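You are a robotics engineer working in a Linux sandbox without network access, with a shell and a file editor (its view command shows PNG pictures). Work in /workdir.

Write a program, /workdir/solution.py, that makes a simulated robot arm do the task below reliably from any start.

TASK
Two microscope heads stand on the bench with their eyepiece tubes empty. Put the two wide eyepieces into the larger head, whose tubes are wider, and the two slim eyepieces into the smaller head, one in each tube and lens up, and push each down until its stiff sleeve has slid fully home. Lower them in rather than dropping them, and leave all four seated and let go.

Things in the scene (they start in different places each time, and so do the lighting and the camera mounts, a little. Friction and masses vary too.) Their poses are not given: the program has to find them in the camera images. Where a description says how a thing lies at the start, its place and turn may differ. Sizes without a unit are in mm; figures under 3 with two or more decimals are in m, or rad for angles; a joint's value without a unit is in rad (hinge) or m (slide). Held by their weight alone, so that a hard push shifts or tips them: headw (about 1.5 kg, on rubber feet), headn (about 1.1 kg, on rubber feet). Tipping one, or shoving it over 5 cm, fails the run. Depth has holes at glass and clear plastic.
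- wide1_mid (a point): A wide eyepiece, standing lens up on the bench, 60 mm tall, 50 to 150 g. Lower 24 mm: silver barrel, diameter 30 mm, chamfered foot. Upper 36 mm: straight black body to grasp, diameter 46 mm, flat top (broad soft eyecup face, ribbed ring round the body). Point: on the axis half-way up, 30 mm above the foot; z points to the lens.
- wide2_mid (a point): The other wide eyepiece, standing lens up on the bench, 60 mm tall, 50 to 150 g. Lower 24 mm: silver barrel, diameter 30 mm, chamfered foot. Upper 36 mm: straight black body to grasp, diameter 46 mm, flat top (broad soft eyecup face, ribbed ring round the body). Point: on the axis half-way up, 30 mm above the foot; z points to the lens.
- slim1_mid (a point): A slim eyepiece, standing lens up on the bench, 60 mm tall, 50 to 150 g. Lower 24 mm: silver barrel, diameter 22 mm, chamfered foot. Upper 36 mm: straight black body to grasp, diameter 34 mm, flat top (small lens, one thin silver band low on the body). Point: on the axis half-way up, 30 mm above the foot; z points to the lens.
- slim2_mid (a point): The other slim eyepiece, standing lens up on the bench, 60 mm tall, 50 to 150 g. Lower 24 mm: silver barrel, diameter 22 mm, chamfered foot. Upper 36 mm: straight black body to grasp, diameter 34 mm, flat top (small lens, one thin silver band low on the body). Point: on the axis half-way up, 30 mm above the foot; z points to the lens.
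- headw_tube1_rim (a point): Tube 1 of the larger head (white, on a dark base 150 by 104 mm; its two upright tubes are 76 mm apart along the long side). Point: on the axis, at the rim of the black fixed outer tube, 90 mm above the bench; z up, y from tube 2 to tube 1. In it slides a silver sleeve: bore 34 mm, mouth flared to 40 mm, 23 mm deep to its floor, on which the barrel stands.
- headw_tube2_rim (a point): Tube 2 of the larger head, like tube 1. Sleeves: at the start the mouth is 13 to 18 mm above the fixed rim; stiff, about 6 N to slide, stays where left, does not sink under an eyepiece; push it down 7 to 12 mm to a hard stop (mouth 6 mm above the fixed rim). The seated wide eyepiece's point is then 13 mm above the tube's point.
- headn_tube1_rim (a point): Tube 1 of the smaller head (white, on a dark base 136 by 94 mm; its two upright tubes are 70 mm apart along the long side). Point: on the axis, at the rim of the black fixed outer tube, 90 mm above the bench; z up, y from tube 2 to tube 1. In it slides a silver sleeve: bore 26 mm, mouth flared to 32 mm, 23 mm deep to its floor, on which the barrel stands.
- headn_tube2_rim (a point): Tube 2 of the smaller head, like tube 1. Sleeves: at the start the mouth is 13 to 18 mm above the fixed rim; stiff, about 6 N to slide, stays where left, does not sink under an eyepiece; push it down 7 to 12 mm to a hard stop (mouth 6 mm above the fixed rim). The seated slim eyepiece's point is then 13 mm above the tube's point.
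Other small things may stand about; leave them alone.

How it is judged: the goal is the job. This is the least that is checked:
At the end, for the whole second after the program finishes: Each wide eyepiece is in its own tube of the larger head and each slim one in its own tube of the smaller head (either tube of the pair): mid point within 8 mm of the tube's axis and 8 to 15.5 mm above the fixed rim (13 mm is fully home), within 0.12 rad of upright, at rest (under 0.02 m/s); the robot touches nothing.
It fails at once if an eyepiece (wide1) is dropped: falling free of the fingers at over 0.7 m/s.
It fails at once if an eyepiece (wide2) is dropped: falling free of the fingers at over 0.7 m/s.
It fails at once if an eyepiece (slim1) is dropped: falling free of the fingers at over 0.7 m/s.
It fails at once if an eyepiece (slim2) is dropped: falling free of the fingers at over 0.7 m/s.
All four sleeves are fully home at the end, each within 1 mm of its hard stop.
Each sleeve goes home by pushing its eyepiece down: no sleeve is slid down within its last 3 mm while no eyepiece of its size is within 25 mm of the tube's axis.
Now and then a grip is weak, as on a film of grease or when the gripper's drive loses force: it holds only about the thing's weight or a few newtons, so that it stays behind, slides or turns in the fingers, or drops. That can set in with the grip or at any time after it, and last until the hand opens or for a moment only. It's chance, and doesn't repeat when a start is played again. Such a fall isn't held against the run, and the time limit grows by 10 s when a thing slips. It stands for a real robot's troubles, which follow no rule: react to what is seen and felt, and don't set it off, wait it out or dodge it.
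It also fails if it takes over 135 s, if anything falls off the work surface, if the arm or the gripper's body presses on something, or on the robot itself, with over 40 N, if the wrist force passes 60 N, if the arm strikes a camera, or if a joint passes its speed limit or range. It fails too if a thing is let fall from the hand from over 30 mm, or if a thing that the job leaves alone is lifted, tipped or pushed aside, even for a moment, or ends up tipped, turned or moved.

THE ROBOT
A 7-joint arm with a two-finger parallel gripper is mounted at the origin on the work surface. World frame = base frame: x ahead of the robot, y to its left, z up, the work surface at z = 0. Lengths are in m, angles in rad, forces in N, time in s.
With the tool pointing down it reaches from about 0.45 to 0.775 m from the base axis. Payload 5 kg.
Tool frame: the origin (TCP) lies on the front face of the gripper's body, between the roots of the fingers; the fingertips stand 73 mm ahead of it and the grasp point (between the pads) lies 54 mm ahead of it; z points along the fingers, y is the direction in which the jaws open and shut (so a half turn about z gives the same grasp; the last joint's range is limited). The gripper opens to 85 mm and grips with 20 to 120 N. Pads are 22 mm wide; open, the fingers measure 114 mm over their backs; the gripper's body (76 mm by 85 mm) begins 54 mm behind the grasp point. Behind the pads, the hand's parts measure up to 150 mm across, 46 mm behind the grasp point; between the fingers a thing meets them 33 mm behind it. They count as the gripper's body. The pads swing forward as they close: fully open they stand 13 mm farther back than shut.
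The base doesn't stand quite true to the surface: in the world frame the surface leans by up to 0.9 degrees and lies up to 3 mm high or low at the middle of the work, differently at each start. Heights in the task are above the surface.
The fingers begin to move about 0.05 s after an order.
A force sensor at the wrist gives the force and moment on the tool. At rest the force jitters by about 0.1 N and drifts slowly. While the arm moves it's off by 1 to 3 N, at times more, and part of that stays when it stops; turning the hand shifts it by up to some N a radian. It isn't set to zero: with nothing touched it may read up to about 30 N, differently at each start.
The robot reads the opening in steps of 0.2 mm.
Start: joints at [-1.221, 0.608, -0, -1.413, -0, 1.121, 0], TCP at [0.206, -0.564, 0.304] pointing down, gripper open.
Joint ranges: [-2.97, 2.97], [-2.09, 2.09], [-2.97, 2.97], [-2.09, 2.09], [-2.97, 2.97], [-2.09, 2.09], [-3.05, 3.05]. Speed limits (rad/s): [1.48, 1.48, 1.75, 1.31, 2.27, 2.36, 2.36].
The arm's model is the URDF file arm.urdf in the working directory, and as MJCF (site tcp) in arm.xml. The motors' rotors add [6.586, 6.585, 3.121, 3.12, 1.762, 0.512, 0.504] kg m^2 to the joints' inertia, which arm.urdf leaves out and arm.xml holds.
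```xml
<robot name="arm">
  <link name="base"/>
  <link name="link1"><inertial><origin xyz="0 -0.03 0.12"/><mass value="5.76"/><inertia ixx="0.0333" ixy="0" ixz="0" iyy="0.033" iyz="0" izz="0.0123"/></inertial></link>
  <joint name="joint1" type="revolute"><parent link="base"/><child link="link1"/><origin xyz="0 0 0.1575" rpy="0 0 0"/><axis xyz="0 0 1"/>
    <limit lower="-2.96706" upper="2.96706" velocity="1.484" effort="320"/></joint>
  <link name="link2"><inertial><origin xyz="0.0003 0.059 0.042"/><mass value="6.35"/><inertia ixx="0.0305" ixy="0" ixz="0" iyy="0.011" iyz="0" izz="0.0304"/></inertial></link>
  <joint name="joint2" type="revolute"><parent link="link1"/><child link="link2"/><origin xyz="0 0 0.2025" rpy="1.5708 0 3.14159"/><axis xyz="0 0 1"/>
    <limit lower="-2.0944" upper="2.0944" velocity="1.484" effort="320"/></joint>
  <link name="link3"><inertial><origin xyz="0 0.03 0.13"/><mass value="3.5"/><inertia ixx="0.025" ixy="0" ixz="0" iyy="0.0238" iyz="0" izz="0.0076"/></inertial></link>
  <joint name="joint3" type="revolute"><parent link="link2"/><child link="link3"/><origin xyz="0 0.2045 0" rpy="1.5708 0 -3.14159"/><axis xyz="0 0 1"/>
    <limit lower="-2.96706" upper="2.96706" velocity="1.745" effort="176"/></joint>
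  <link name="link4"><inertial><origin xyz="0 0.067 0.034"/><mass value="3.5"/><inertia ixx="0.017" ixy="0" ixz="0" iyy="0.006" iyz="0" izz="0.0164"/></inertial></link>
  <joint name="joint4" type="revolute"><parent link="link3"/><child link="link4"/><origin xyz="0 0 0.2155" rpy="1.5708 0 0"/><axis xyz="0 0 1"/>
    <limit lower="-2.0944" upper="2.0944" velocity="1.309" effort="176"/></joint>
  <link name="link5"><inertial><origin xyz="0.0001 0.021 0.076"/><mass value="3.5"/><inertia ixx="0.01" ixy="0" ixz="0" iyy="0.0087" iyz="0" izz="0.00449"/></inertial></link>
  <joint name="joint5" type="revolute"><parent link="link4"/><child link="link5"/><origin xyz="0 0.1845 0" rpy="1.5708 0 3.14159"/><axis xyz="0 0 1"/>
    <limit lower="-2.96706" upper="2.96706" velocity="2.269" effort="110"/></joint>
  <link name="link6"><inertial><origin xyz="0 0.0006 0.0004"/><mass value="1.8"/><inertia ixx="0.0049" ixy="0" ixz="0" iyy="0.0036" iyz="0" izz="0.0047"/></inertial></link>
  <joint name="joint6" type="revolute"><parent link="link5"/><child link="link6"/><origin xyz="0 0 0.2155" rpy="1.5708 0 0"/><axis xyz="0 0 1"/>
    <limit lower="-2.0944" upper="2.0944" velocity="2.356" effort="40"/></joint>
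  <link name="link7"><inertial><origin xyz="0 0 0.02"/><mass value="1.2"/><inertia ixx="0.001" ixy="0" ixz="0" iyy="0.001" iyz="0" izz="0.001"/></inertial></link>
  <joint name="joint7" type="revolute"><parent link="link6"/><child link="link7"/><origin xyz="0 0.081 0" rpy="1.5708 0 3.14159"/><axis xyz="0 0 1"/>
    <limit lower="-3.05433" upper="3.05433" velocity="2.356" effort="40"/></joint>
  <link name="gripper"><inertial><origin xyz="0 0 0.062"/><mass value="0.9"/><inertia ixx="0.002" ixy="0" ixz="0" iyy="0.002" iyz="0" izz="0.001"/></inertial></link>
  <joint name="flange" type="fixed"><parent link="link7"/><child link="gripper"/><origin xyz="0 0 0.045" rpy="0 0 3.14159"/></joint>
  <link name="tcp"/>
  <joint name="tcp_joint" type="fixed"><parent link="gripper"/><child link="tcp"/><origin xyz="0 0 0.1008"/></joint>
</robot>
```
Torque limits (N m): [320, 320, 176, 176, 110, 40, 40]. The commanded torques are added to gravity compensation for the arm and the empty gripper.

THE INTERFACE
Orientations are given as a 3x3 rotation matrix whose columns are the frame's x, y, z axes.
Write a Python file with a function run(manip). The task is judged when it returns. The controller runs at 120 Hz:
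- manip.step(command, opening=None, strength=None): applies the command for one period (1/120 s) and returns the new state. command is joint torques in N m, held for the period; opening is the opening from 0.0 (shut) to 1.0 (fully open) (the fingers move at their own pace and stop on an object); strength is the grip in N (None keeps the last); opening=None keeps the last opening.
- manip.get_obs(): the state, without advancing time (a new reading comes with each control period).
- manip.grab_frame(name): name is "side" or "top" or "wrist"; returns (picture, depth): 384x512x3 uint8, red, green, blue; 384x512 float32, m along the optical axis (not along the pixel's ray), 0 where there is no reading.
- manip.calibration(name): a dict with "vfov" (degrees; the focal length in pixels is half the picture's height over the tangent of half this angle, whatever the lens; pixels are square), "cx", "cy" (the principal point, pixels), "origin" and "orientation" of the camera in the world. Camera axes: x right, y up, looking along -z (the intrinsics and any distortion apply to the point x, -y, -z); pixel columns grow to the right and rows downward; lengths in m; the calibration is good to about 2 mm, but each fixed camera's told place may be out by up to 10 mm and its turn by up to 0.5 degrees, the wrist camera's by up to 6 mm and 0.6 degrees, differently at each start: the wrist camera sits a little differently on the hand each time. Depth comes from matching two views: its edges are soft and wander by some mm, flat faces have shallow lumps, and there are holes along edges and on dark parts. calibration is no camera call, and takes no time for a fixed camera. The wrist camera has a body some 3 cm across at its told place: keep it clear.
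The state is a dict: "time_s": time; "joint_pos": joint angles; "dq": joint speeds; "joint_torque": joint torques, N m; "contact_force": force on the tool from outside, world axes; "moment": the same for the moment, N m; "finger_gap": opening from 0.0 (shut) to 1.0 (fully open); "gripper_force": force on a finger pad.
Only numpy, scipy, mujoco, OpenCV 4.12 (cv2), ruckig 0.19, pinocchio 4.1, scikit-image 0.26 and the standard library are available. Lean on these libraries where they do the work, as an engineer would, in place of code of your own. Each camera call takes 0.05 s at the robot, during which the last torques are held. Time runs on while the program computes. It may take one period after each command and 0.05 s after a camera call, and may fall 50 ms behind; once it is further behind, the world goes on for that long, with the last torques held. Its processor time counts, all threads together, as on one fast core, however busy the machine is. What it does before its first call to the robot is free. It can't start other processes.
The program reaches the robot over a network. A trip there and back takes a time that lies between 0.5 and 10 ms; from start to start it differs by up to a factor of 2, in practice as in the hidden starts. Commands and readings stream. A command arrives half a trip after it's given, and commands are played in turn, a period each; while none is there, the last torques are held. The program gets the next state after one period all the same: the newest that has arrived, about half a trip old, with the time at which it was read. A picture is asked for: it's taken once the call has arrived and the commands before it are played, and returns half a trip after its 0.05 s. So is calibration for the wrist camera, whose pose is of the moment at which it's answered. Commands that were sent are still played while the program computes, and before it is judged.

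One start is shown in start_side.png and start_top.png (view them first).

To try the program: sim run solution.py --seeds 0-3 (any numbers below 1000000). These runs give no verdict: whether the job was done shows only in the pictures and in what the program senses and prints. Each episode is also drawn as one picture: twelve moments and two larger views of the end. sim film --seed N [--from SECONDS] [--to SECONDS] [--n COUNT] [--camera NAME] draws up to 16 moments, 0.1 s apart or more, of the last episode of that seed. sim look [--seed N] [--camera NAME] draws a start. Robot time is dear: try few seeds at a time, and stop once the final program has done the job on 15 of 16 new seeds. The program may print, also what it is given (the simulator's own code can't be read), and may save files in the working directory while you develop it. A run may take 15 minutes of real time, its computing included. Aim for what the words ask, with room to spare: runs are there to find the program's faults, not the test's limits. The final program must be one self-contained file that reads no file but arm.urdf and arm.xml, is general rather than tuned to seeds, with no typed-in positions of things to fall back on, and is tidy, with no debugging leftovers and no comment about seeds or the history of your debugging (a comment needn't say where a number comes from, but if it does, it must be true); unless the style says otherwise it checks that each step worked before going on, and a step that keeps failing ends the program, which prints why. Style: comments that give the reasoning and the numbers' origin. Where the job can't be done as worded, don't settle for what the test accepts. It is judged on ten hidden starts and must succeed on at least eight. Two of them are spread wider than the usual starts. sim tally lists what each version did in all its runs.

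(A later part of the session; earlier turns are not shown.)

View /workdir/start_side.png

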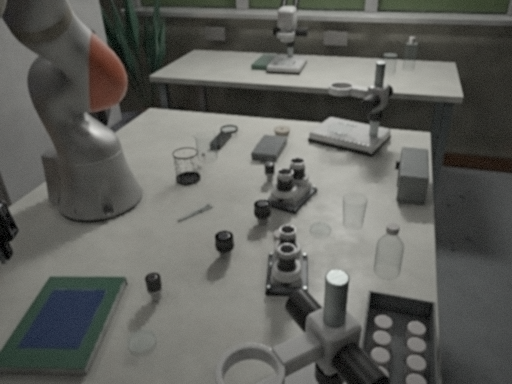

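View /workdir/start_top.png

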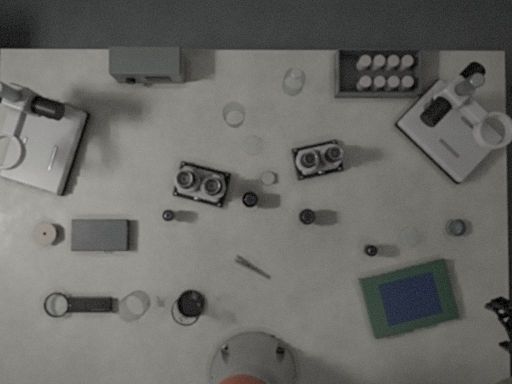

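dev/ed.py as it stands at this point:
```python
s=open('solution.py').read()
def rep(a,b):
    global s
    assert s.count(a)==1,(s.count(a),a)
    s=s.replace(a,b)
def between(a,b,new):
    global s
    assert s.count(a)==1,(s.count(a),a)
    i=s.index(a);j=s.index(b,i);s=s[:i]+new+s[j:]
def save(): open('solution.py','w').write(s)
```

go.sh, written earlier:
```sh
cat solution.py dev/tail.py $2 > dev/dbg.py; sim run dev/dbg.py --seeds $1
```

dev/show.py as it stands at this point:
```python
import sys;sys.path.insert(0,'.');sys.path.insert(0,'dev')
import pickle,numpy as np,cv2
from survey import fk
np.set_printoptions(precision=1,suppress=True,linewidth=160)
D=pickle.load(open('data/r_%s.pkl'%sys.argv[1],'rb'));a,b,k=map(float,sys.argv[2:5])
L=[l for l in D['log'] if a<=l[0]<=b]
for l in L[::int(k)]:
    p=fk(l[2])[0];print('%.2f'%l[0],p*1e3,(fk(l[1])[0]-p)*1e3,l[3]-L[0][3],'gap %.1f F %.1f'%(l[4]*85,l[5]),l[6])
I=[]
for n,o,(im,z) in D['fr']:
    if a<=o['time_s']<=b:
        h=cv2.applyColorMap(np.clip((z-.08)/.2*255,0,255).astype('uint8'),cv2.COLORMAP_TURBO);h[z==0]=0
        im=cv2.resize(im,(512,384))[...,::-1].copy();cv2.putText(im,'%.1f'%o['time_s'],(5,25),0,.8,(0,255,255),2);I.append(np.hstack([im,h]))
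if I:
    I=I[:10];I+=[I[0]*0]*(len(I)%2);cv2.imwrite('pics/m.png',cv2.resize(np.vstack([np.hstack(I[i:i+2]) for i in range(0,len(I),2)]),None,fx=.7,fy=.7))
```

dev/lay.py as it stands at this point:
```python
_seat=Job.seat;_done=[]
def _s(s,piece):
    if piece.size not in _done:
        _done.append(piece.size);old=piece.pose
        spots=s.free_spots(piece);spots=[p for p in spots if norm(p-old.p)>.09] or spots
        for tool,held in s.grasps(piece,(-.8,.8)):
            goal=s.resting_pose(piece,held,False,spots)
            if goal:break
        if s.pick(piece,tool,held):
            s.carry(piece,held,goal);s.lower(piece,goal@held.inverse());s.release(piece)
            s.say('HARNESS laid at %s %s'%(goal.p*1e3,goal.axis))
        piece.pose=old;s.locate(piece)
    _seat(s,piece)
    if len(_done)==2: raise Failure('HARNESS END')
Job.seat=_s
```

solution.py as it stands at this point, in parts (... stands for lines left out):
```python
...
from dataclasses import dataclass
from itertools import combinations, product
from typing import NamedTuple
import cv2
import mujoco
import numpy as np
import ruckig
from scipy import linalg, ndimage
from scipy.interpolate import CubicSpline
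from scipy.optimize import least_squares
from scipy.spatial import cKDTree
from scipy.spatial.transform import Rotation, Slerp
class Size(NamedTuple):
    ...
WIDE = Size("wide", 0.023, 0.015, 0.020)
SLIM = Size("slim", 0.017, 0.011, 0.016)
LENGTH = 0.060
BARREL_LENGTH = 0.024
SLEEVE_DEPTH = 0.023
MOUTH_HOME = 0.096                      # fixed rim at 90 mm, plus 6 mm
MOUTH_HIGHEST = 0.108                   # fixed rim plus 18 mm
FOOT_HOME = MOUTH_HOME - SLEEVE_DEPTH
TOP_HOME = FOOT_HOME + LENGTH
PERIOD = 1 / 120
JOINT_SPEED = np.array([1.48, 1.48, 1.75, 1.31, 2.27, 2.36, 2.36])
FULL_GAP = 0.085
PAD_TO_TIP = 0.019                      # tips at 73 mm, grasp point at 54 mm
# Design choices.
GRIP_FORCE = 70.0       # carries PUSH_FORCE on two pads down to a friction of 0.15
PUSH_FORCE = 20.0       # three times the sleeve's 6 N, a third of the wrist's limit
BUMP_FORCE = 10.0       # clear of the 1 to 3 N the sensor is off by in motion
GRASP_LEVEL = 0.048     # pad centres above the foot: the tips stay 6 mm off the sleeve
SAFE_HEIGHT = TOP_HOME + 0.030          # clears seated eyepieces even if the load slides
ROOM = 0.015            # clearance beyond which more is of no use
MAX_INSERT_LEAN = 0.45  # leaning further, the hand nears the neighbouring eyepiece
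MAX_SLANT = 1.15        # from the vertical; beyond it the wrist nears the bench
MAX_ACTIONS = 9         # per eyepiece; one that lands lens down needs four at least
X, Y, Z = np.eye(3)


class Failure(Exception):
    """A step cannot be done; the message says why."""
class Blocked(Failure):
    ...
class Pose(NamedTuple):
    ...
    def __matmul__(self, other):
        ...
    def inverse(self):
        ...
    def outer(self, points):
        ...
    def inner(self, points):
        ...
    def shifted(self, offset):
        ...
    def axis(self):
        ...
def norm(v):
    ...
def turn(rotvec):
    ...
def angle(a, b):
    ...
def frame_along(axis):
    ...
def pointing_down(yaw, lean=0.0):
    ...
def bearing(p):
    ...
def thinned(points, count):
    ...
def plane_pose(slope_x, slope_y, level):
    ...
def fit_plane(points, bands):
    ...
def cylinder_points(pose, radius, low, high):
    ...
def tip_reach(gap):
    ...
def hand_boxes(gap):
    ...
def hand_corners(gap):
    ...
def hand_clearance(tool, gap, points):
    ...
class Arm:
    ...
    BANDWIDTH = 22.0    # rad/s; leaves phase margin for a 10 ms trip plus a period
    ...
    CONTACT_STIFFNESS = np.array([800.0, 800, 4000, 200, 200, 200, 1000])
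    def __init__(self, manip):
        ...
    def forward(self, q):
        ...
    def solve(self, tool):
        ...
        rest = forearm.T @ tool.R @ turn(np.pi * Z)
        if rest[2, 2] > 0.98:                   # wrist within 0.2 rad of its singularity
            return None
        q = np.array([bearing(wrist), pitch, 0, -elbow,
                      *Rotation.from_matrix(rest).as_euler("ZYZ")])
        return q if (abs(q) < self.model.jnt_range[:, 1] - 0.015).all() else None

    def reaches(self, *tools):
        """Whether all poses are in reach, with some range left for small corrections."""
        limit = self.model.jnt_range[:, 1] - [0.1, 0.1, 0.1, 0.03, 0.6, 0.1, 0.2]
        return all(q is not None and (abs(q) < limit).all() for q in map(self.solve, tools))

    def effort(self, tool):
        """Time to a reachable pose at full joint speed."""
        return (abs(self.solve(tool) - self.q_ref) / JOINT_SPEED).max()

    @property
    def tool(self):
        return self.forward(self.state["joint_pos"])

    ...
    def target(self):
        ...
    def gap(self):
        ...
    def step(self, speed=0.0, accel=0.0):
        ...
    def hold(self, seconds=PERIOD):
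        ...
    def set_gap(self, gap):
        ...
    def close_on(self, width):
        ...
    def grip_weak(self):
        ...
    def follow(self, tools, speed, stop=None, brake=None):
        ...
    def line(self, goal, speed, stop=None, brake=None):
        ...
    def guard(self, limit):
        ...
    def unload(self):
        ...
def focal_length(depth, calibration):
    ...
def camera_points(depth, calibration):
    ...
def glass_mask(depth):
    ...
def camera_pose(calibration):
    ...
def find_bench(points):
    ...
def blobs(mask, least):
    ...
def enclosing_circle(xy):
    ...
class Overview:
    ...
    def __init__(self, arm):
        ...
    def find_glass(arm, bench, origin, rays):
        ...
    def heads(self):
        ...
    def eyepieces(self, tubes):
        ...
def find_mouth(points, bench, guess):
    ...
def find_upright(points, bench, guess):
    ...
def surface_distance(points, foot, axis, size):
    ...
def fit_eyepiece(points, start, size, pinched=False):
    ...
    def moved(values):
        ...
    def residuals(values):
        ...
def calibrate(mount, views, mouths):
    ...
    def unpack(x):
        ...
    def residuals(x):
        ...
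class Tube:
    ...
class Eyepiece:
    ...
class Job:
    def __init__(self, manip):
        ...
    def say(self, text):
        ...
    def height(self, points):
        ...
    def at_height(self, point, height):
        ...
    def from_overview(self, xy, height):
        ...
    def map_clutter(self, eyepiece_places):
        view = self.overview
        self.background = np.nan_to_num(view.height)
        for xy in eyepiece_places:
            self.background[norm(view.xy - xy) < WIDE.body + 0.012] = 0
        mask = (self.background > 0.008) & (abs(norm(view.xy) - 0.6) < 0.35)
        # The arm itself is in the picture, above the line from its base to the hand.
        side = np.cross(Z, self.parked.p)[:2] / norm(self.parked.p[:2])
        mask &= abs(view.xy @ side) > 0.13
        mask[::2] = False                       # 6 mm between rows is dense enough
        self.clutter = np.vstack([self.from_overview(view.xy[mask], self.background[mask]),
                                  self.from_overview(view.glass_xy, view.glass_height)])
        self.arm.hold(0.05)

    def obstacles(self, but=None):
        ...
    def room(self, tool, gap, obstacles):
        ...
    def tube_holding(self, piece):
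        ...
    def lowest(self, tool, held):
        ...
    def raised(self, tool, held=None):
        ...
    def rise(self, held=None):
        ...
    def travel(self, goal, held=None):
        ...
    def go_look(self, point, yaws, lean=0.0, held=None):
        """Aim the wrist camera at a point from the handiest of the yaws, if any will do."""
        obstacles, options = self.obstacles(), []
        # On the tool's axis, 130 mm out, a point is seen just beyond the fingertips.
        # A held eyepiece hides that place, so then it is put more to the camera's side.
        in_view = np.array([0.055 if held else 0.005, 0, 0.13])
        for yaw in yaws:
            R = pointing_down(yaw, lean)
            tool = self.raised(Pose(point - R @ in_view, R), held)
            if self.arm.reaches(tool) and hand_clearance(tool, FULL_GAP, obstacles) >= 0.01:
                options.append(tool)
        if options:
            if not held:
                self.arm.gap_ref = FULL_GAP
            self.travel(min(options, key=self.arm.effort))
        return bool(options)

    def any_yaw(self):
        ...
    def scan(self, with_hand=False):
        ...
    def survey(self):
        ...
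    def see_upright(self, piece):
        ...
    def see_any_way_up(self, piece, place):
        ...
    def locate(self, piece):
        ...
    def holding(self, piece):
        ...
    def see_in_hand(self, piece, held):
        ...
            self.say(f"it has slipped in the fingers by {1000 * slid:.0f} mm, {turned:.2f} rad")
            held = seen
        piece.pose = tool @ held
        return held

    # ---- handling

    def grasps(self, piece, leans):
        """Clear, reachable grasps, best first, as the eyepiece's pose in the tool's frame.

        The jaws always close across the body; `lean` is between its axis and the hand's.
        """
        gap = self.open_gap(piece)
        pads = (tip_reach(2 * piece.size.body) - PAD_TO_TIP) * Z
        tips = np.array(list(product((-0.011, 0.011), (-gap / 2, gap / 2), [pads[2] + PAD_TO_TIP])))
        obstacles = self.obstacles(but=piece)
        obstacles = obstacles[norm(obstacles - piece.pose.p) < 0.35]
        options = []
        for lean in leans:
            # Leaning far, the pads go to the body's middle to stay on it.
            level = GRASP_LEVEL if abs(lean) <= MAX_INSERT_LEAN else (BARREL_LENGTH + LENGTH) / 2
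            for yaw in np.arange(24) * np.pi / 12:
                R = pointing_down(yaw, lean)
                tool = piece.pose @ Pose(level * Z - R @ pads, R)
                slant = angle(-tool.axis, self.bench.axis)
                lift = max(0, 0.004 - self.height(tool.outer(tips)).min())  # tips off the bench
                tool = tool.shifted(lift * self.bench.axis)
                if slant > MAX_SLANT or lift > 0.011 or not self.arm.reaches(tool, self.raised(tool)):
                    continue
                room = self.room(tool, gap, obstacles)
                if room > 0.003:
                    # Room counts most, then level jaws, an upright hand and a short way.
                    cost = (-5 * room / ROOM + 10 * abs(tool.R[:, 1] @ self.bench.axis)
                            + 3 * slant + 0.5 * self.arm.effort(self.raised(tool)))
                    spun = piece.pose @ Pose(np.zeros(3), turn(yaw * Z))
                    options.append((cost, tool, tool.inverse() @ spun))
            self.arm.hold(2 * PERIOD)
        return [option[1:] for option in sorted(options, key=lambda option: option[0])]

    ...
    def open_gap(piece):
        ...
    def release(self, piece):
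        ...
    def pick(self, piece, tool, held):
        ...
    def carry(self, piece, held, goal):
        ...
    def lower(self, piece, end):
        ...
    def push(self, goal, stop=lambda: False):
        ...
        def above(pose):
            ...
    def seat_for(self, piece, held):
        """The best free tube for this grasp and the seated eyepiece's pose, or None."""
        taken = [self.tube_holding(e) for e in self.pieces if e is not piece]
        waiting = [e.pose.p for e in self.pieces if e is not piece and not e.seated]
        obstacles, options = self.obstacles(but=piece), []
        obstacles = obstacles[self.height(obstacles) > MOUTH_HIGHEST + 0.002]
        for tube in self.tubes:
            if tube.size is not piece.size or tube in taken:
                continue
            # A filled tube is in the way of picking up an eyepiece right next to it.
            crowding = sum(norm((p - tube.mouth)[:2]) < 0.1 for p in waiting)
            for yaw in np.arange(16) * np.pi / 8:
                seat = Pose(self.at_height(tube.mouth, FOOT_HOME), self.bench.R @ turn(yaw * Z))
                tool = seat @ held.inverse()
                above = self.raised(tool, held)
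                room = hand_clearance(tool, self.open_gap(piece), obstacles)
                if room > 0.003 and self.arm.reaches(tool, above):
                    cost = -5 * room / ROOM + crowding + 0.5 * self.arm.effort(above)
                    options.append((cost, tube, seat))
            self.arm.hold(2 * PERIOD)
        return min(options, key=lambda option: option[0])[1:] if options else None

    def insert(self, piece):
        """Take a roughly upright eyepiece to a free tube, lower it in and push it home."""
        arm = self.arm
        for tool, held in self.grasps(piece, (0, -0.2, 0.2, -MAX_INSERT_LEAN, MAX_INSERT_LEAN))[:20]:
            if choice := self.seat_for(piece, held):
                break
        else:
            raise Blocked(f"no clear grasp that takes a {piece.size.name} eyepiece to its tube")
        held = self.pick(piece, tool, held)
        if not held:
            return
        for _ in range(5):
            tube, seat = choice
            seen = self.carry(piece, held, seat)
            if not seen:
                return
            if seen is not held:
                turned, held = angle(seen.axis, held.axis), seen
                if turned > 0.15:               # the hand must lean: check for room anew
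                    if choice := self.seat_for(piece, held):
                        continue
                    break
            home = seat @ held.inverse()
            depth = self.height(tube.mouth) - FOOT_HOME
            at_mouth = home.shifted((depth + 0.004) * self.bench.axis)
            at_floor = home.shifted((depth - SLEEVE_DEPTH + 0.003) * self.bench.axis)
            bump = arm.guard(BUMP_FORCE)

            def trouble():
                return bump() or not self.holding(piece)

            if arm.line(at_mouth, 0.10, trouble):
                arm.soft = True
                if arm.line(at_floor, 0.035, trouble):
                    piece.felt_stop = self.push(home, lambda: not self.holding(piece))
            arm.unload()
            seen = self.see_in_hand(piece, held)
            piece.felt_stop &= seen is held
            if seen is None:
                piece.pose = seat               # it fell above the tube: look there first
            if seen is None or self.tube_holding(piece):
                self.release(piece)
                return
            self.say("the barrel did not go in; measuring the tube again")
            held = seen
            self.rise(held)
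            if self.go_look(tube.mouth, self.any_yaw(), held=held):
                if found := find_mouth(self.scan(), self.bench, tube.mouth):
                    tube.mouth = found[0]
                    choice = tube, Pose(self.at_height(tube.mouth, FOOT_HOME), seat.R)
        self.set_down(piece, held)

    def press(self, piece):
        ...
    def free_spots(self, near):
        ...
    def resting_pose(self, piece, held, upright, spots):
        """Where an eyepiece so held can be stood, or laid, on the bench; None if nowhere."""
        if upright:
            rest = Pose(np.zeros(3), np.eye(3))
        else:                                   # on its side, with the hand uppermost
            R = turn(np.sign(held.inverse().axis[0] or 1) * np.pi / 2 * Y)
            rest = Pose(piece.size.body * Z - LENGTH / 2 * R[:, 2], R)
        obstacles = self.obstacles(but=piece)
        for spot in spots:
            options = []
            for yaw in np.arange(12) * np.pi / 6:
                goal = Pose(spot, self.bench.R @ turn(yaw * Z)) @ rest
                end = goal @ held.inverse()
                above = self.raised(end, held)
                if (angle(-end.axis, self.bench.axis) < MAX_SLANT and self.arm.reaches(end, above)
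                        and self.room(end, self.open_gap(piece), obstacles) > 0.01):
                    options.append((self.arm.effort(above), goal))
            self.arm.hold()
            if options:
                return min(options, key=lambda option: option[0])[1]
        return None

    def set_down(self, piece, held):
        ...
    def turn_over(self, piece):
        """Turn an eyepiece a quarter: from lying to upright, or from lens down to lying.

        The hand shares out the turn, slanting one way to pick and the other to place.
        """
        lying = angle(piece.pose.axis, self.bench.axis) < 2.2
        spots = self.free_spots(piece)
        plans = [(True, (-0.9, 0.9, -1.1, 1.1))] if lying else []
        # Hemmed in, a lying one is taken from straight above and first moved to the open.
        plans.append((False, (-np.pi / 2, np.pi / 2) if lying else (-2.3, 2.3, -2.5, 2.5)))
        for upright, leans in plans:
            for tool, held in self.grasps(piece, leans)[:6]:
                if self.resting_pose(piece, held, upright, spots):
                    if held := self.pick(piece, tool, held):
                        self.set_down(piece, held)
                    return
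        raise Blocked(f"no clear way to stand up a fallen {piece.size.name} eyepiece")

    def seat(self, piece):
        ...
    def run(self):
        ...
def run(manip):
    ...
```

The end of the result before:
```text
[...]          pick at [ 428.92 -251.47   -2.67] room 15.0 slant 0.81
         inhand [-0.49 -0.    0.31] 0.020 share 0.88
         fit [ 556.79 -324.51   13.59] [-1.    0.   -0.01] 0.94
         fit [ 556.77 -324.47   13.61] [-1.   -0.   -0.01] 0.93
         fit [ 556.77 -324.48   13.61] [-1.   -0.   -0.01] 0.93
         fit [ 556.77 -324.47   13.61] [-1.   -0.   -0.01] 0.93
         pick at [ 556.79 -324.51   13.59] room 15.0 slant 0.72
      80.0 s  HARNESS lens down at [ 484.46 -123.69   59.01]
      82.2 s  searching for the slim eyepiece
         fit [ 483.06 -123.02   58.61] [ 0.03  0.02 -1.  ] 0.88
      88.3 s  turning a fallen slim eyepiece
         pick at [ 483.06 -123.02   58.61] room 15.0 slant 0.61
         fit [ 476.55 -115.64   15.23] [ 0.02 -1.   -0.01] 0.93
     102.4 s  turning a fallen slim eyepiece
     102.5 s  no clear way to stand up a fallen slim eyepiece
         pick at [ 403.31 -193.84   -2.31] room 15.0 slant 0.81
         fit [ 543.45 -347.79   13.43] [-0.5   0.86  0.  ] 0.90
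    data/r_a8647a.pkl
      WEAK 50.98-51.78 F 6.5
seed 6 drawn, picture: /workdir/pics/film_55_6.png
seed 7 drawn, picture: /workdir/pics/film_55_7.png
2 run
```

```bash
cd /workdir; cat > dev/t2.py <<'E'
import sys;sys.path.insert(0,'.')
from solution import *
import pickle,glob,time,collections
np.set_printoptions(precision=2,suppress=True,linewidth=200)
side=pickle.load(open(glob.glob('data/cap*')[0],'rb'))['side']
class M:
    def __init__(s,D): s.D=D;s.i=0
    def get_obs(s): return s.D['obs']
    def step(s,*a): return s.D['obs']
    def grab_frame(s,n): s.i+=1;return s.D[n][s.i%3] if n=='top' else (side[0],side[1]*0+1)
    def calibration(s,n): return s.D['cal'].get(n,side[2])
rng=np.random.default_rng(0);C=collections.Counter();T=[]
for f in sorted(glob.glob('data/t_*'))[:14]:
    j=Job(M(pickle.load(open(f,'rb'))));o=j.overview;P=np.reshape(o.heads(),(4,2));E=o.eyepieces(P);j.map_clutter([e[0] for e in E])
    j.tubes=[Tube(j.from_overview(p,.106),WIDE) for i,p in enumerate(P)]
    j.pieces=[Eyepiece(Pose(j.from_overview(xy,0.),np.eye(3)),WIDE if r>.019 else SLIM) for xy,r in E];e=j.pieces[0]
    tree=cKDTree(j.obstacles(e)[:,:2])
    for k in range(12):
        while 1:
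            p=turn(rng.uniform(-.65,.65)*Z)@X*rng.uniform(.42,.74)
            if tree.query(p[:2])[0]>.04:break
        e.size=(WIDE,SLIM)[k%2];kind='down' if k<4 else 'lying'
        a=-Z+.01*rng.normal(size=3) if k<4 else turn(rng.uniform(0,6.3)*Z)@X+.01*rng.normal(size=3)
        e.pose=Pose(p+(.03 if k<4 else e.size.body)*Z-.03*a,frame_along(a)@turn(rng.uniform(0,6)*Z))
        j.arm.q_ref=j.arm.solve(Pose(p+.24*Z,pointing_down(0)));res=[]
        j.pick=lambda pc,t,h:res.append((t,h))
        t0=time.time()
        try: j.turn_over(e);r='up' if j.resting_pose(e,res[0][1],True,j.free_spots(e)) else 'lay';C['jawtilt>.05']+=abs(res[0][0].R[2,1])>.05
        except Blocked: r='blocked';print(kind,e.size.name,p,a,'free %.3f'%tree.query(p[:2])[0],len(j.free_spots(e)),[len(j.grasps(e,[l])) for l in((-2.3,2.3,-2.5,2.5) if k<4 else (-.9,.9,-1.1,1.1,1.57))])
        T.append(time.time()-t0);C[kind,e.size.name,r]+=1
print(*C.items(),max(T),sep='\n')
E
python dev/t2.py
```

```text
lying slim [ 0.51 -0.25  0.  ] [ 0.29 -0.96 -0.  ] free 0.042 10 [0, 0, 0, 0, 0]
lying slim [ 0.49 -0.24  0.  ] [ 0.86 -0.52 -0.  ] free 0.050 10 [0, 0, 0, 0, 0]
lying slim [0.48 0.05 0.  ] [ 0.39 -0.94 -0.01] free 0.051 10 [0, 0, 0, 0, 0]
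lying slim [0.58 0.14 0.  ] [-0.8   0.65  0.01] free 0.041 10 [0, 0, 0, 0, 0]
lying slim [ 0.7  -0.04  0.  ] [-0.8  -0.6  -0.01] free 0.045 10 [0, 0, 0, 0, 0]
lying slim [ 0.5  -0.05  0.  ] [ 0.46 -0.9  -0.  ] free 0.062 10 [0, 0, 0, 0, 0]
lying wide [0.47 0.28 0.  ] [ 0.44 -0.88 -0.01] free 0.042 7 [0, 0, 0, 0, 0]
down slim [0.47 0.19 0.  ] [-0.02  0.   -1.  ] free 0.041 8 [0, 0, 0, 0]
lying slim [ 0.49 -0.23  0.  ] [1.01 0.1  0.01] free 0.056 9 [0, 0, 0, 0, 0]
lying slim [0.48 0.03 0.  ] [ 0.89  0.45 -0.01] free 0.059 10 [0, 0, 0, 0, 0]
lying wide [0.4  0.15 0.  ] [0.68 0.71 0.  ] free 0.057 9 [0, 0, 0, 0, 0]
lying wide [0.46 0.06 0.  ] [0.96 0.32 0.01] free 0.048 9 [0, 0, 0, 0, 0]
lying slim [0.44 0.02 0.  ] [-0.59  0.83 -0.  ] free 0.054 10 [0, 0, 0, 0, 0]
lying wide [ 0.55 -0.15  0.  ] [-0.67  0.73 -0.01] free 0.050 10 [0, 0, 0, 0, 0]
lying slim [ 0.4  -0.24  0.  ] [ 0.72  0.73 -0.  ] free 0.051 10 [0, 0, 0, 0, 0]
lying slim [0.46 0.05 0.  ] [1.   0.04 0.  ] free 0.057 8 [0, 0, 0, 0, 0]
('jawtilt>.05', np.int64(69))
(('down', 'wide', 'lay'), 28)
(('down', 'slim', 'lay'), 27)
(('lying', 'wide', 'up'), 35)
(('lying', 'slim', 'up'), 16)
(('lying', 'slim', 'blocked'), 11)
(('lying', 'wide', 'lay'), 17)
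(('lying', 'slim', 'lay'), 29)
(('lying', 'wide', 'blocked'), 4)
(('down', 'slim', 'blocked'), 1)
0.3847618103027344
```

```bash
cd /workdir; cat > dev/e3.py <<'E'
from ed import *
rep('''        options = []
        for lean in leans:
''','''        yaws, options = np.arange(24) * np.pi / 12, []
        up = self.bench.axis @ piece.pose.R
        if abs(up[2]) < 0.95:                   # tipped over: only two yaws have level jaws
            yaws = bearing(up) + np.array([0, np.pi])
        for lean in leans:
''')
rep("            for yaw in np.arange(24) * np.pi / 12:\n","            for yaw in yaws:\n")
between("                    # Room counts most","                    spun =",'''                    # Room counts most, then an upright hand and a short way.
                    cost = -5 * room / ROOM + 3 * slant + 0.5 * self.arm.effort(self.raised(tool))
''')
between("        plans = [(True","        raise Blocked(f\"no clear way to stand",'''        if lying:
            # Hemmed in, it is taken from straight above and first moved to the open.
            plans = [(True, 0.9), (True, 1.1), (True, 0.7), (False, 1.57), (False, 1.9)]
        else:
            plans = [(False, 2.3), (False, 2.5), (False, 2.7)]
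        for (upright, lean), sign in product(plans, (1, -1)):
            for tool, held in self.grasps(piece, [sign * lean])[:1]:
                if self.resting_pose(piece, held, upright, spots):
                    if held := self.pick(piece, tool, held):
                        self.set_down(piece, held)
                    return
''')
rep("                if room > 0.003:\n","                if room > LEAST_ROOM:\n")
rep("if room > 0.003 and","if room > LEAST_ROOM and")
rep("MAX_INSERT_LEAN = ","LEAST_ROOM = 0.005      # about the error of the clutter's mapped places\nMAX_INSERT_LEAN = ")
save()
E
python dev/e3.py; python dev/t2.py; cat >> dev/t2.py <<'E'
I=[]
for f in sorted(glob.glob('data/t_*'))[:4]:
    j=Job(M(pickle.load(open(f,'rb'))));o=j.overview;P=np.reshape(o.heads(),(4,2));E=o.eyepieces(P);j.map_clutter([e[0] for e in E])
    im=j.arm.manip.D['top'][0][0][...,::-1].copy();im[j.background>.008,2]=255;I.append(im)
cv2.imwrite('pics/m.png',np.vstack([np.hstack(I[:2]),np.hstack(I[2:])]))
E
python dev/t2.py >/dev/null
```

View /workdir/pics/m.png

```text
lying slim [ 0.51 -0.25  0.  ] [ 0.29 -0.96 -0.  ] free 0.042 10 [0, 0, 0, 0, 0]
lying slim [ 0.49 -0.24  0.  ] [ 0.86 -0.52 -0.  ] free 0.050 10 [0, 0, 0, 0, 0]
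lying wide [0.45 0.23 0.  ] [0.63 0.77 0.01] free 0.078 10 [0, 0, 0, 0, 0]
lying slim [0.48 0.05 0.  ] [ 0.39 -0.94 -0.01] free 0.051 10 [0, 0, 0, 0, 0]
lying slim [0.58 0.14 0.  ] [-0.8   0.65  0.01] free 0.041 10 [0, 0, 0, 0, 0]
lying slim [ 0.7  -0.04  0.  ] [-0.8  -0.6  -0.01] free 0.045 10 [0, 0, 0, 0, 0]
lying wide [0.53 0.15 0.  ] [-1.    0.    0.01] free 0.053 10 [0, 0, 0, 0, 0]
lying slim [ 0.46 -0.28  0.  ] [-0.48  0.88  0.01] free 0.056 9 [0, 0, 0, 0, 0]
lying slim [ 0.5  -0.05  0.  ] [ 0.46 -0.9  -0.  ] free 0.062 10 [0, 0, 0, 0, 0]
lying wide [0.47 0.28 0.  ] [ 0.44 -0.88 -0.01] free 0.042 7 [0, 0, 0, 0, 0]
lying slim [0.48 0.04 0.  ] [ 0.13 -1.01 -0.  ] free 0.044 9 [0, 0, 0, 0, 0]
down slim [0.47 0.19 0.  ] [-0.02  0.   -1.  ] free 0.041 8 [0, 0, 0, 0]
lying slim [ 0.49 -0.23  0.  ] [1.01 0.1  0.01] free 0.056 9 [0, 0, 0, 0, 0]
lying wide [0.46 0.23 0.  ] [-0.13  1.   -0.01] free 0.041 8 [0, 0, 0, 0, 0]
lying slim [0.48 0.03 0.  ] [ 0.89  0.45 -0.01] free 0.059 10 [0, 0, 0, 0, 0]
lying wide [0.4  0.15 0.  ] [0.68 0.71 0.  ] free 0.057 9 [0, 0, 0, 0, 0]
lying wide [0.46 0.06 0.  ] [0.96 0.32 0.01] free 0.048 9 [0, 0, 0, 0, 0]
lying wide [0.49 0.21 0.  ] [-0.33 -0.93  0.  ] free 0.047 9 [0, 0, 0, 0, 0]
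lying slim [0.44 0.02 0.  ] [-0.59  0.83 -0.  ] free 0.054 10 [0, 0, 0, 0, 0]
lying wide [ 0.55 -0.15  0.  ] [-0.67  0.73 -0.01] free 0.050 10 [0, 0, 0, 0, 0]
lying slim [ 0.4  -0.24  0.  ] [ 0.72  0.73 -0.  ] free 0.051 10 [0, 0, 0, 0, 0]
lying slim [0.46 0.05 0.  ] [1.   0.04 0.  ] free 0.057 8 [0, 0, 0, 0, 0]
('jawtilt>.05', np.int64(0))
(('down', 'wide', 'lay'), 28)
(('down', 'slim', 'lay'), 27)
(('lying', 'wide', 'up'), 25)
(('lying', 'slim', 'up'), 21)
(('lying', 'wide', 'lay'), 23)
(('lying', 'slim', 'blocked'), 13)
(('lying', 'slim', 'lay'), 22)
(('lying', 'wide', 'blocked'), 8)
(('down', 'slim', 'blocked'), 1)
0.23154544830322266
```

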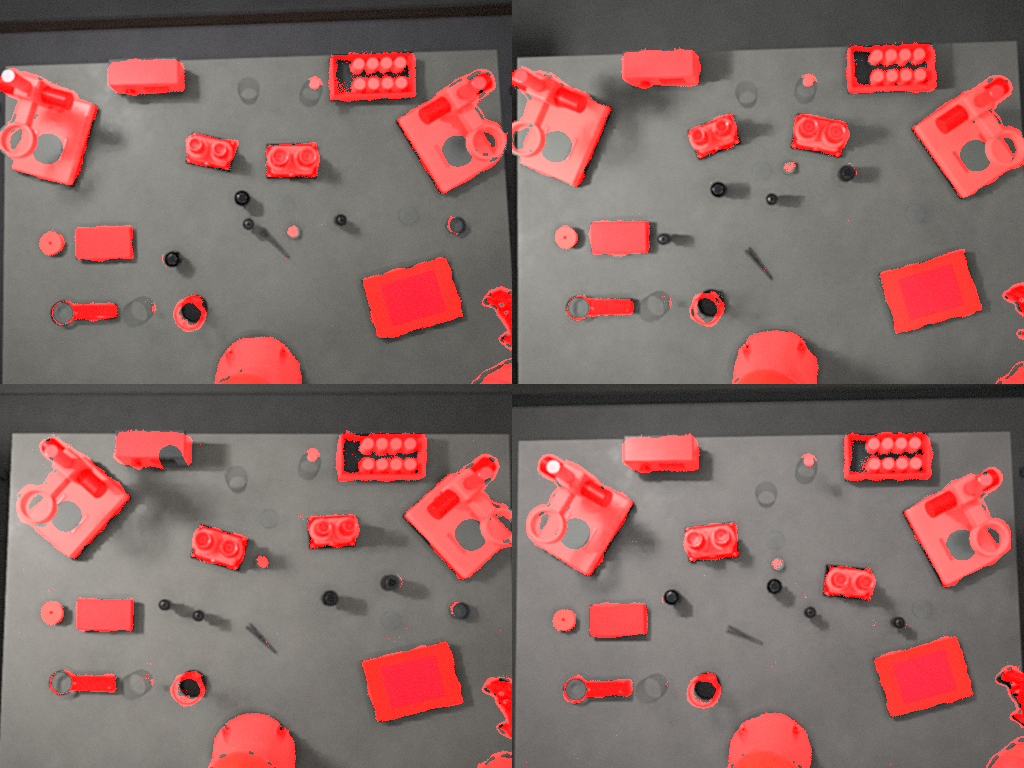

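```bash
cd /workdir; cat > dev/e4.py <<'E'
from ed import *
rep('''WIDE.body + 0.012] = 0
''','''WIDE.body + 0.012] = 0
        self.background = ndimage.grey_opening(self.background, 2)      # drops specks
''')
rep("def grasps(self, piece, leans):","def grasps(self, piece, pose, leans):")
rep('''"""Clear, reachable grasps, best first, as the eyepiece's pose in the tool's frame.
''','''"""Clear, reachable grasps, best first: the tool's pose, and the eyepiece's in it.
''')
rep("norm(obstacles - piece.pose.p) < 0.35","norm(obstacles - pose.p) < 0.35")
rep("up = self.bench.axis @ piece.pose.R","up = self.bench.axis @ pose.R")
rep("tool = piece.pose @ Pose(level","tool = pose @ Pose(level")
rep("spun = piece.pose @","spun = pose @")
rep('''        for tool, held in self.grasps(piece, (0, -0.2, 0.2, -MAX_INSERT_LEAN, MAX_INSERT_LEAN))[:20]:
''','''        # Leaning reaches eyepieces that are too near the base for an upright hand.
        leans = (0, -0.2, 0.2, -MAX_INSERT_LEAN, MAX_INSERT_LEAN)
        for tool, held in self.grasps(piece, piece.pose, leans)[:20]:
''')
rep("self.grasps(piece, [sign * lean])","self.grasps(piece, piece.pose, [sign * lean])")
rep('''            if options:
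                return min(options, key=lambda option: option[0])[1]
        return None
''','''            for _, goal in sorted(options, key=lambda option: option[0]):
                if upright or self.grasps(piece, goal, [STAND_UP_LEAN]):
                    return goal
        return None
''')
rep("MAX_SLANT = ","STAND_UP_LEAN = 0.9     # shares a quarter turn about evenly between pick and place\nMAX_SLANT = ")
rep("plans = [(True, 0.9), (True, 1.1), (True, 0.7), (False, 1.57), (False, 1.9)]","plans = [(True, STAND_UP_LEAN + extra) for extra in (0, 0.2, -0.2)]\n            plans += [(False, lean) for lean in (1.57, 1.9, 2.25)]")
rep('''            # Hemmed in, it is taken from straight above and first moved to the open.
            plans = [(True, STAND_UP_LEAN + extra) for extra in (0, 0.2, -0.2)]
''','''            plans = [(True, STAND_UP_LEAN + extra) for extra in (0, 0.2, -0.2)]
            # If its lens end can't be got at, it is first laid somewhere better.
''')
rep("plans = [(False, 2.3), (False, 2.5), (False, 2.7)]","plans = [(False, lean) for lean in (2.3, 2.5, 2.7)]")
between("    def reaches(self","    def effort",'''    def reaches(self, *tools):
        """Whether the poses are in reach, with range to spare and no wrist flip between."""
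        limit = self.model.jnt_range[:, 1] - [0.1, 0.1, 0.1, 0.03, 0.6, 0.1, 0.2]
        joints = [self.solve(tool) for tool in tools]
        return (all(q is not None and (abs(q) < limit).all() for q in joints)
                and np.ptp(joints, axis=0).max() < 1.0)

''')
save()
E
python dev/e4.py; sed -i 's/j.grasps(e,/j.grasps(e,e.pose,/' dev/t2.py dev/t.py; sed -i 's/s.grasps(piece,/s.grasps(piece,piece.pose,/' dev/lay.py dev/flip.py; python dev/t2.py | tail -12; rm data/r_*; sh dev/go.sh 8-13 | grep -v -e "push True" -e drawn;  sh dev/go.sh 110,135 | grep -v -e "push True" -e drawn
```

```text
('jawtilt>.05', np.int64(0))
(('down', 'wide', 'lay'), 25)
(('down', 'slim', 'lay'), 27)
(('lying', 'wide', 'up'), 27)
(('lying', 'slim', 'up'), 21)
(('lying', 'wide', 'lay'), 20)
(('lying', 'slim', 'blocked'), 8)
(('lying', 'slim', 'lay'), 27)
(('lying', 'wide', 'blocked'), 9)
(('down', 'wide', 'blocked'), 3)
(('down', 'slim', 'blocked'), 1)
0.25179314613342285
seed 8: ran (62.6 s, 0.07 s of it while the program computed)
  peaks (forces smoothed over 0.04 s; joint_speed as a share of its limit): {'wrist_N': 24.68, 'joint_speed': 0.7}
  printed:
      cal [0.71 1.45 1.5 ] [0.95 4.27 4.41] bench [  5.66   1.29 999.98] -2.270985887696147 n 8 16 res [0.31 0.19 0.5 ] h [104.83 105.61 106.04 106.07]
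      13.4 s  inserting a slim eyepiece
         pick at [ 529.77 -252.57   -1.59] room 15.0 slant 0.01
      23.9 s  seated: hard stop felt, seen +0.9 mm from home
      25.5 s  inserting a wide eyepiece
         pick at [502.92 210.71  -1.56] room 15.0 slant 0.01
         inhand [-0.08  0.   -0.04] 0.008 share 0.88
      37.2 s  seated: hard stop felt, seen +1.3 mm from home
      38.4 s  inserting a wide eyepiece
         pick at [487.84  23.39  -1.14] room 15.0 slant 0.01
      48.6 s  seated: hard stop felt, seen +1.2 mm from home
      49.8 s  inserting a slim eyepiece
         pick at [433.   220.96  -1.53] room 15.0 slant 0.01
      60.9 s  seated: hard stop felt, seen +0.9 mm from home
      60.9 s  all four eyepieces are seated
    data/r_e6ca59.pkl
seed 9: ran (66.37 s, 0.1 s of it while the program computed)
  peaks (forces smoothed over 0.04 s; joint_speed as a share of its limit): {'wrist_N': 24.6, 'joint_speed': 0.7}
  printed:
      cal [-0.13 -3.2   3.44] [-7.06  2.14 -0.77] bench [ 10.51   5.55 999.93] -2.4942455025090933 n 8 16 res [0.19 0.34 0.44] h [104.71 104.02 106.81 102.8 ]
      13.1 s  inserting a slim eyepiece
         pick at [527.37 164.66  -3.24] room 15.0 slant 0.01
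      15.8 s  the grip is not holding; putting the eyepiece back to grasp it anew
      18.1 s  inserting a slim eyepiece
         pick at [527.55 164.48  -3.29] room 15.0 slant 0.01
      28.2 s  seated: hard stop felt, seen +0.1 mm from home
      29.4 s  inserting a slim eyepiece
         pick at [528.72  -6.85  -2.3 ] room 15.0 slant 0.01
      40.1 s  seated: hard stop felt, seen +0.3 mm from home
      41.7 s  inserting a wide eyepiece
         pick at [ 481.6  -279.19    0.11] room 15.0 slant 0.01
      52.2 s  seated: hard stop felt, seen +0.7 mm from home
      53.8 s  inserting a wide eyepiece
         pick at [420.33 161.69  -1.63] room 15.0 slant 0.01
      64.7 s  seated: hard stop felt, seen +0.5 mm from home
      64.7 s  all four eyepieces are seated
    data/r_bc1a5b.pkl
      WEAK 15.58-16.39 F 2.9
seed 10: ran (73.18 s, 0.06 s of it while the program computed)
  peaks (forces smoothed over 0.04 s; joint_speed as a share of its limit): {'wrist_N': 25.35, 'joint_speed': 0.7}
  printed:
      cal [ 2.26  2.24 -0.86] [-0.85 -4.14 -3.92] bench [ 10.51  -5.49 999.93] 0.21288932954277062 n 8 16 res [0.28 0.17 0.44] h [103.62 105.51 105.78 104.06]
      13.4 s  inserting a wide eyepiece
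         pick at [ 475.56 -185.31    0.14] room 15.0 slant 0.01
         push False [-0.01  0.07 -3.02] [-0.32  0.44  7.29] gap 44.8 F 56
         inhand [-0.69  0.   -2.94] 0.001 share 0.99
      22.1 s  it has slipped in the fingers by 3 mm, 0.00 rad
      23.7 s  pressing a wide eyepiece home
      27.3 s  seated: hard stop felt, seen +0.3 mm from home
      28.5 s  inserting a wide eyepiece
         pick at [544.17  71.27   0.97] room 15.0 slant 0.01
      32.4 s  the grip is not holding; putting the eyepiece back to grasp it anew
         inhand [-0.79 -0.    4.31] 0.003 share 0.98
      32.5 s  it has slipped in the fingers by 4 mm, 0.00 rad
      36.6 s  inserting a wide eyepiece
         pick at [544.19  70.89   0.8 ] room 15.0 slant 0.01
      47.1 s  seated: hard stop felt, seen +0.4 mm from home
      49.0 s  inserting a slim eyepiece
         pick at [ 471.43 -323.76   -0.98] room 15.0 slant 0.01
      59.2 s  seated: hard stop felt, seen -0.0 mm from home
      60.8 s  inserting a slim eyepiece
         pick at [504.97 236.56   1.77] room 15.0 slant 0.01
      71.5 s  seated: hard stop felt, seen -0.2 mm from home
      71.5 s  all four eyepieces are seated
    data/r_385ec2.pkl
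      WEAK 20.65-21.40 F 49.8
      WEAK 32.01-32.17 F 12.3
seed 11: ran (66.92 s, 0.07 s of it while the program computed)
  peaks (forces smoothed over 0.04 s; joint_speed as a share of its limit): {'wrist_N': 26.08, 'joint_speed': 0.7}
  printed:
      cal [ 3.84 -1.73 -2.14] [0.76 8.18 2.44] bench [ -5.47   5.   999.97] -4.208728611518743 n 8 16 res [0.34 0.23 0.65] h [103.67 107.51 106.8  104.07]
      13.3 s  inserting a wide eyepiece
         pick at [477.36  24.01  -3.95] room 15.0 slant 0.01
      23.8 s  seated: hard stop felt, seen +1.4 mm from home
      25.4 s  inserting a wide eyepiece
         pick at [ 512.84 -341.92   -1.91] room 15.0 slant 0.01
      28.1 s  the grip is not holding; putting the eyepiece back to grasp it anew
      30.4 s  inserting a wide eyepiece
         pick at [ 512.6  -342.22   -1.96] room 15.0 slant 0.01
      41.3 s  seated: hard stop felt, seen +1.4 mm from home
      42.5 s  inserting a slim eyepiece
         pick at [563.8  223.96  -4.83] room 15.0 slant 0.01
      53.0 s  seated: hard stop felt, seen +0.8 mm from home
      54.4 s  inserting a slim eyepiece
         pick at [440.84 153.11  -5.15] room 15.0 slant 0.01
      65.2 s  seated: hard stop felt, seen +1.0 mm from home
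      65.2 s  all four eyepieces are seated
    data/r_7468d4.pkl
      WEAK 28.01-28.68 F 3.7
seed 12: ran (60.93 s, 0.12 s of it while the program computed)
  peaks (forces smoothed over 0.04 s; joint_speed as a share of its limit): {'wrist_N': 25.23, 'joint_speed': 0.7}
  printed:
      cal [-2.49 -1.5   3.18] [ 0.45 -5.16  0.52] bench [ -9.47   7.3  999.93] -0.49942616341461243 n 8 16 res [0.21 0.35 0.52] h [104.17 106.38 107.28 104.36]
      13.1 s  inserting a slim eyepiece
         pick at [547.33  -0.01  -0.03] room 15.0 slant 0.01
      23.9 s  seated: hard stop felt, seen +1.3 mm from home
      25.0 s  inserting a wide eyepiece
         pick at [569.16 316.73  -1.48] room 15.0 slant 0.01
      35.8 s  seated: hard stop felt, seen +1.6 mm from home
      36.8 s  inserting a wide eyepiece
         pick at [448.56 -41.3   -0.16] room 15.0 slant 0.01
      47.2 s  seated: hard stop felt, seen +1.7 mm from home
      48.2 s  inserting a slim eyepiece
         pick at [ 584.08 -306.74    2.65] room 15.0 slant 0.01
      59.3 s  seated: hard stop felt, seen +1.2 mm from home
      59.3 s  all four eyepieces are seated
    data/r_2cc0ce.pkl
seed 13: ran (62.58 s, 0.12 s of it while the program computed)
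  peaks (forces smoothed over 0.04 s; joint_speed as a share of its limit): {'wrist_N': 24.23, 'joint_speed': 0.7}
  printed:
      cal [-0.01 -3.46  3.81] [-6.36  4.84  1.46] bench [  9.24  -4.18 999.95] -1.5657217441406097 n 8 16 res [0.22 0.18 0.46] h [107.51 104.68 102.89 106.89]
      13.1 s  inserting a wide eyepiece
         pick at [544.27 175.44  -0.19] room 15.0 slant 0.01
      23.7 s  seated: hard stop felt, seen +0.9 mm from home
      25.2 s  inserting a slim eyepiece
         pick at [462.75  73.38  -0.19] room 15.0 slant 0.01
      35.8 s  seated: hard stop felt, seen +0.6 mm from home
      37.3 s  inserting a slim eyepiece
         pick at [ 466.4  -141.28   -1.12] room 15.0 slant 0.01
      48.0 s  seated: hard stop felt, seen +0.4 mm from home
      49.9 s  inserting a wide eyepiece
         pick at [ 387.8  -182.37   -0.38] room 15.0 slant 0.01
         inhand [-0.78 -0.    0.38] 0.004 share 0.89
      60.9 s  seated: hard stop felt, seen +1.0 mm from home
      60.9 s  all four eyepieces are seated
    data/r_869753.pkl
6 run
seed 110: ran (63.28 s, 0.1 s of it while the program computed)
  peaks (forces smoothed over 0.04 s; joint_speed as a share of its limit): {'wrist_N': 24.06, 'joint_speed': 0.7}
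  printed:
      cal [ 2.97 -0.91  3.86] [-5.44 -0.15 -0.99] bench [-13.24  -3.73 999.91] -0.22972387947573814 n 8 16 res [0.21 0.12 0.51] h [103.84 104.05 106.17 102.95]
      13.4 s  inserting a wide eyepiece
         pick at [ 543.73 -106.08   -0.24] room 15.0 slant 0.01
      23.6 s  seated: hard stop felt, seen +0.8 mm from home
      25.2 s  inserting a wide eyepiece
         pick at [491.12 239.71   0.35] room 15.0 slant 0.01
      36.0 s  seated: hard stop felt, seen +1.0 mm from home
      37.8 s  inserting a slim eyepiece
         pick at [401.11 127.78  -1.68] room 15.0 slant 0.19
      48.8 s  seated: hard stop felt, seen +0.6 mm from home
      50.6 s  inserting a slim eyepiece
         pick at [ 362.13 -322.56   -3.87] room 15.0 slant 0.01
      61.6 s  seated: hard stop felt, seen +0.5 mm from home
      61.6 s  all four eyepieces are seated
    data/r_1393b6.pkl
seed 135: ran (67.14 s, 0.06 s of it while the program computed)
  peaks (forces smoothed over 0.04 s; joint_speed as a share of its limit): {'wrist_N': 24.56, 'joint_speed': 0.7}
  printed:
      cal [ 0.2   0.6  -4.89] [ 1.64 -2.37 -2.91] bench [  3.94  14.37 999.89] -2.3333424293695693 n 8 16 res [0.45 0.31 0.4 ] h [105.86 105.48 104.28 102.57]
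      13.0 s  inserting a wide eyepiece
         pick at [540.02  -3.5   -1.72] room 15.0 slant 0.01
         inhand [ 0.04 -0.    4.15] 0.011 share 0.97
      18.2 s  it has slipped in the fingers by 4 mm, 0.01 rad
      23.2 s  seated: hard stop felt, seen +0.8 mm from home
      24.6 s  inserting a slim eyepiece
         pick at [ 484.68 -119.04   -0.1 ] room 15.0 slant 0.01
      35.2 s  seated: hard stop felt, seen +0.3 mm from home
      36.9 s  inserting a slim eyepiece
         pick at [403.84 170.77  -4.08] room 15.0 slant 0.01
      47.9 s  seated: hard stop felt, seen +0.3 mm from home
      49.3 s  inserting a wide eyepiece
         pick at [ 437.41 -233.26    1.97] room 15.0 slant 0.01
      52.2 s  the grip is not holding; putting the eyepiece back to grasp it anew
      54.9 s  inserting a wide eyepiece
         pick at [ 437.9  -233.86    1.95] room 15.0 slant 0.01
      65.5 s  seated: hard stop felt, seen +0.7 mm from home
      65.5 s  all four eyepieces are seated
    data/r_1da4de.pkl
      WEAK 52.19-53.24 F 31.2
2 run
```

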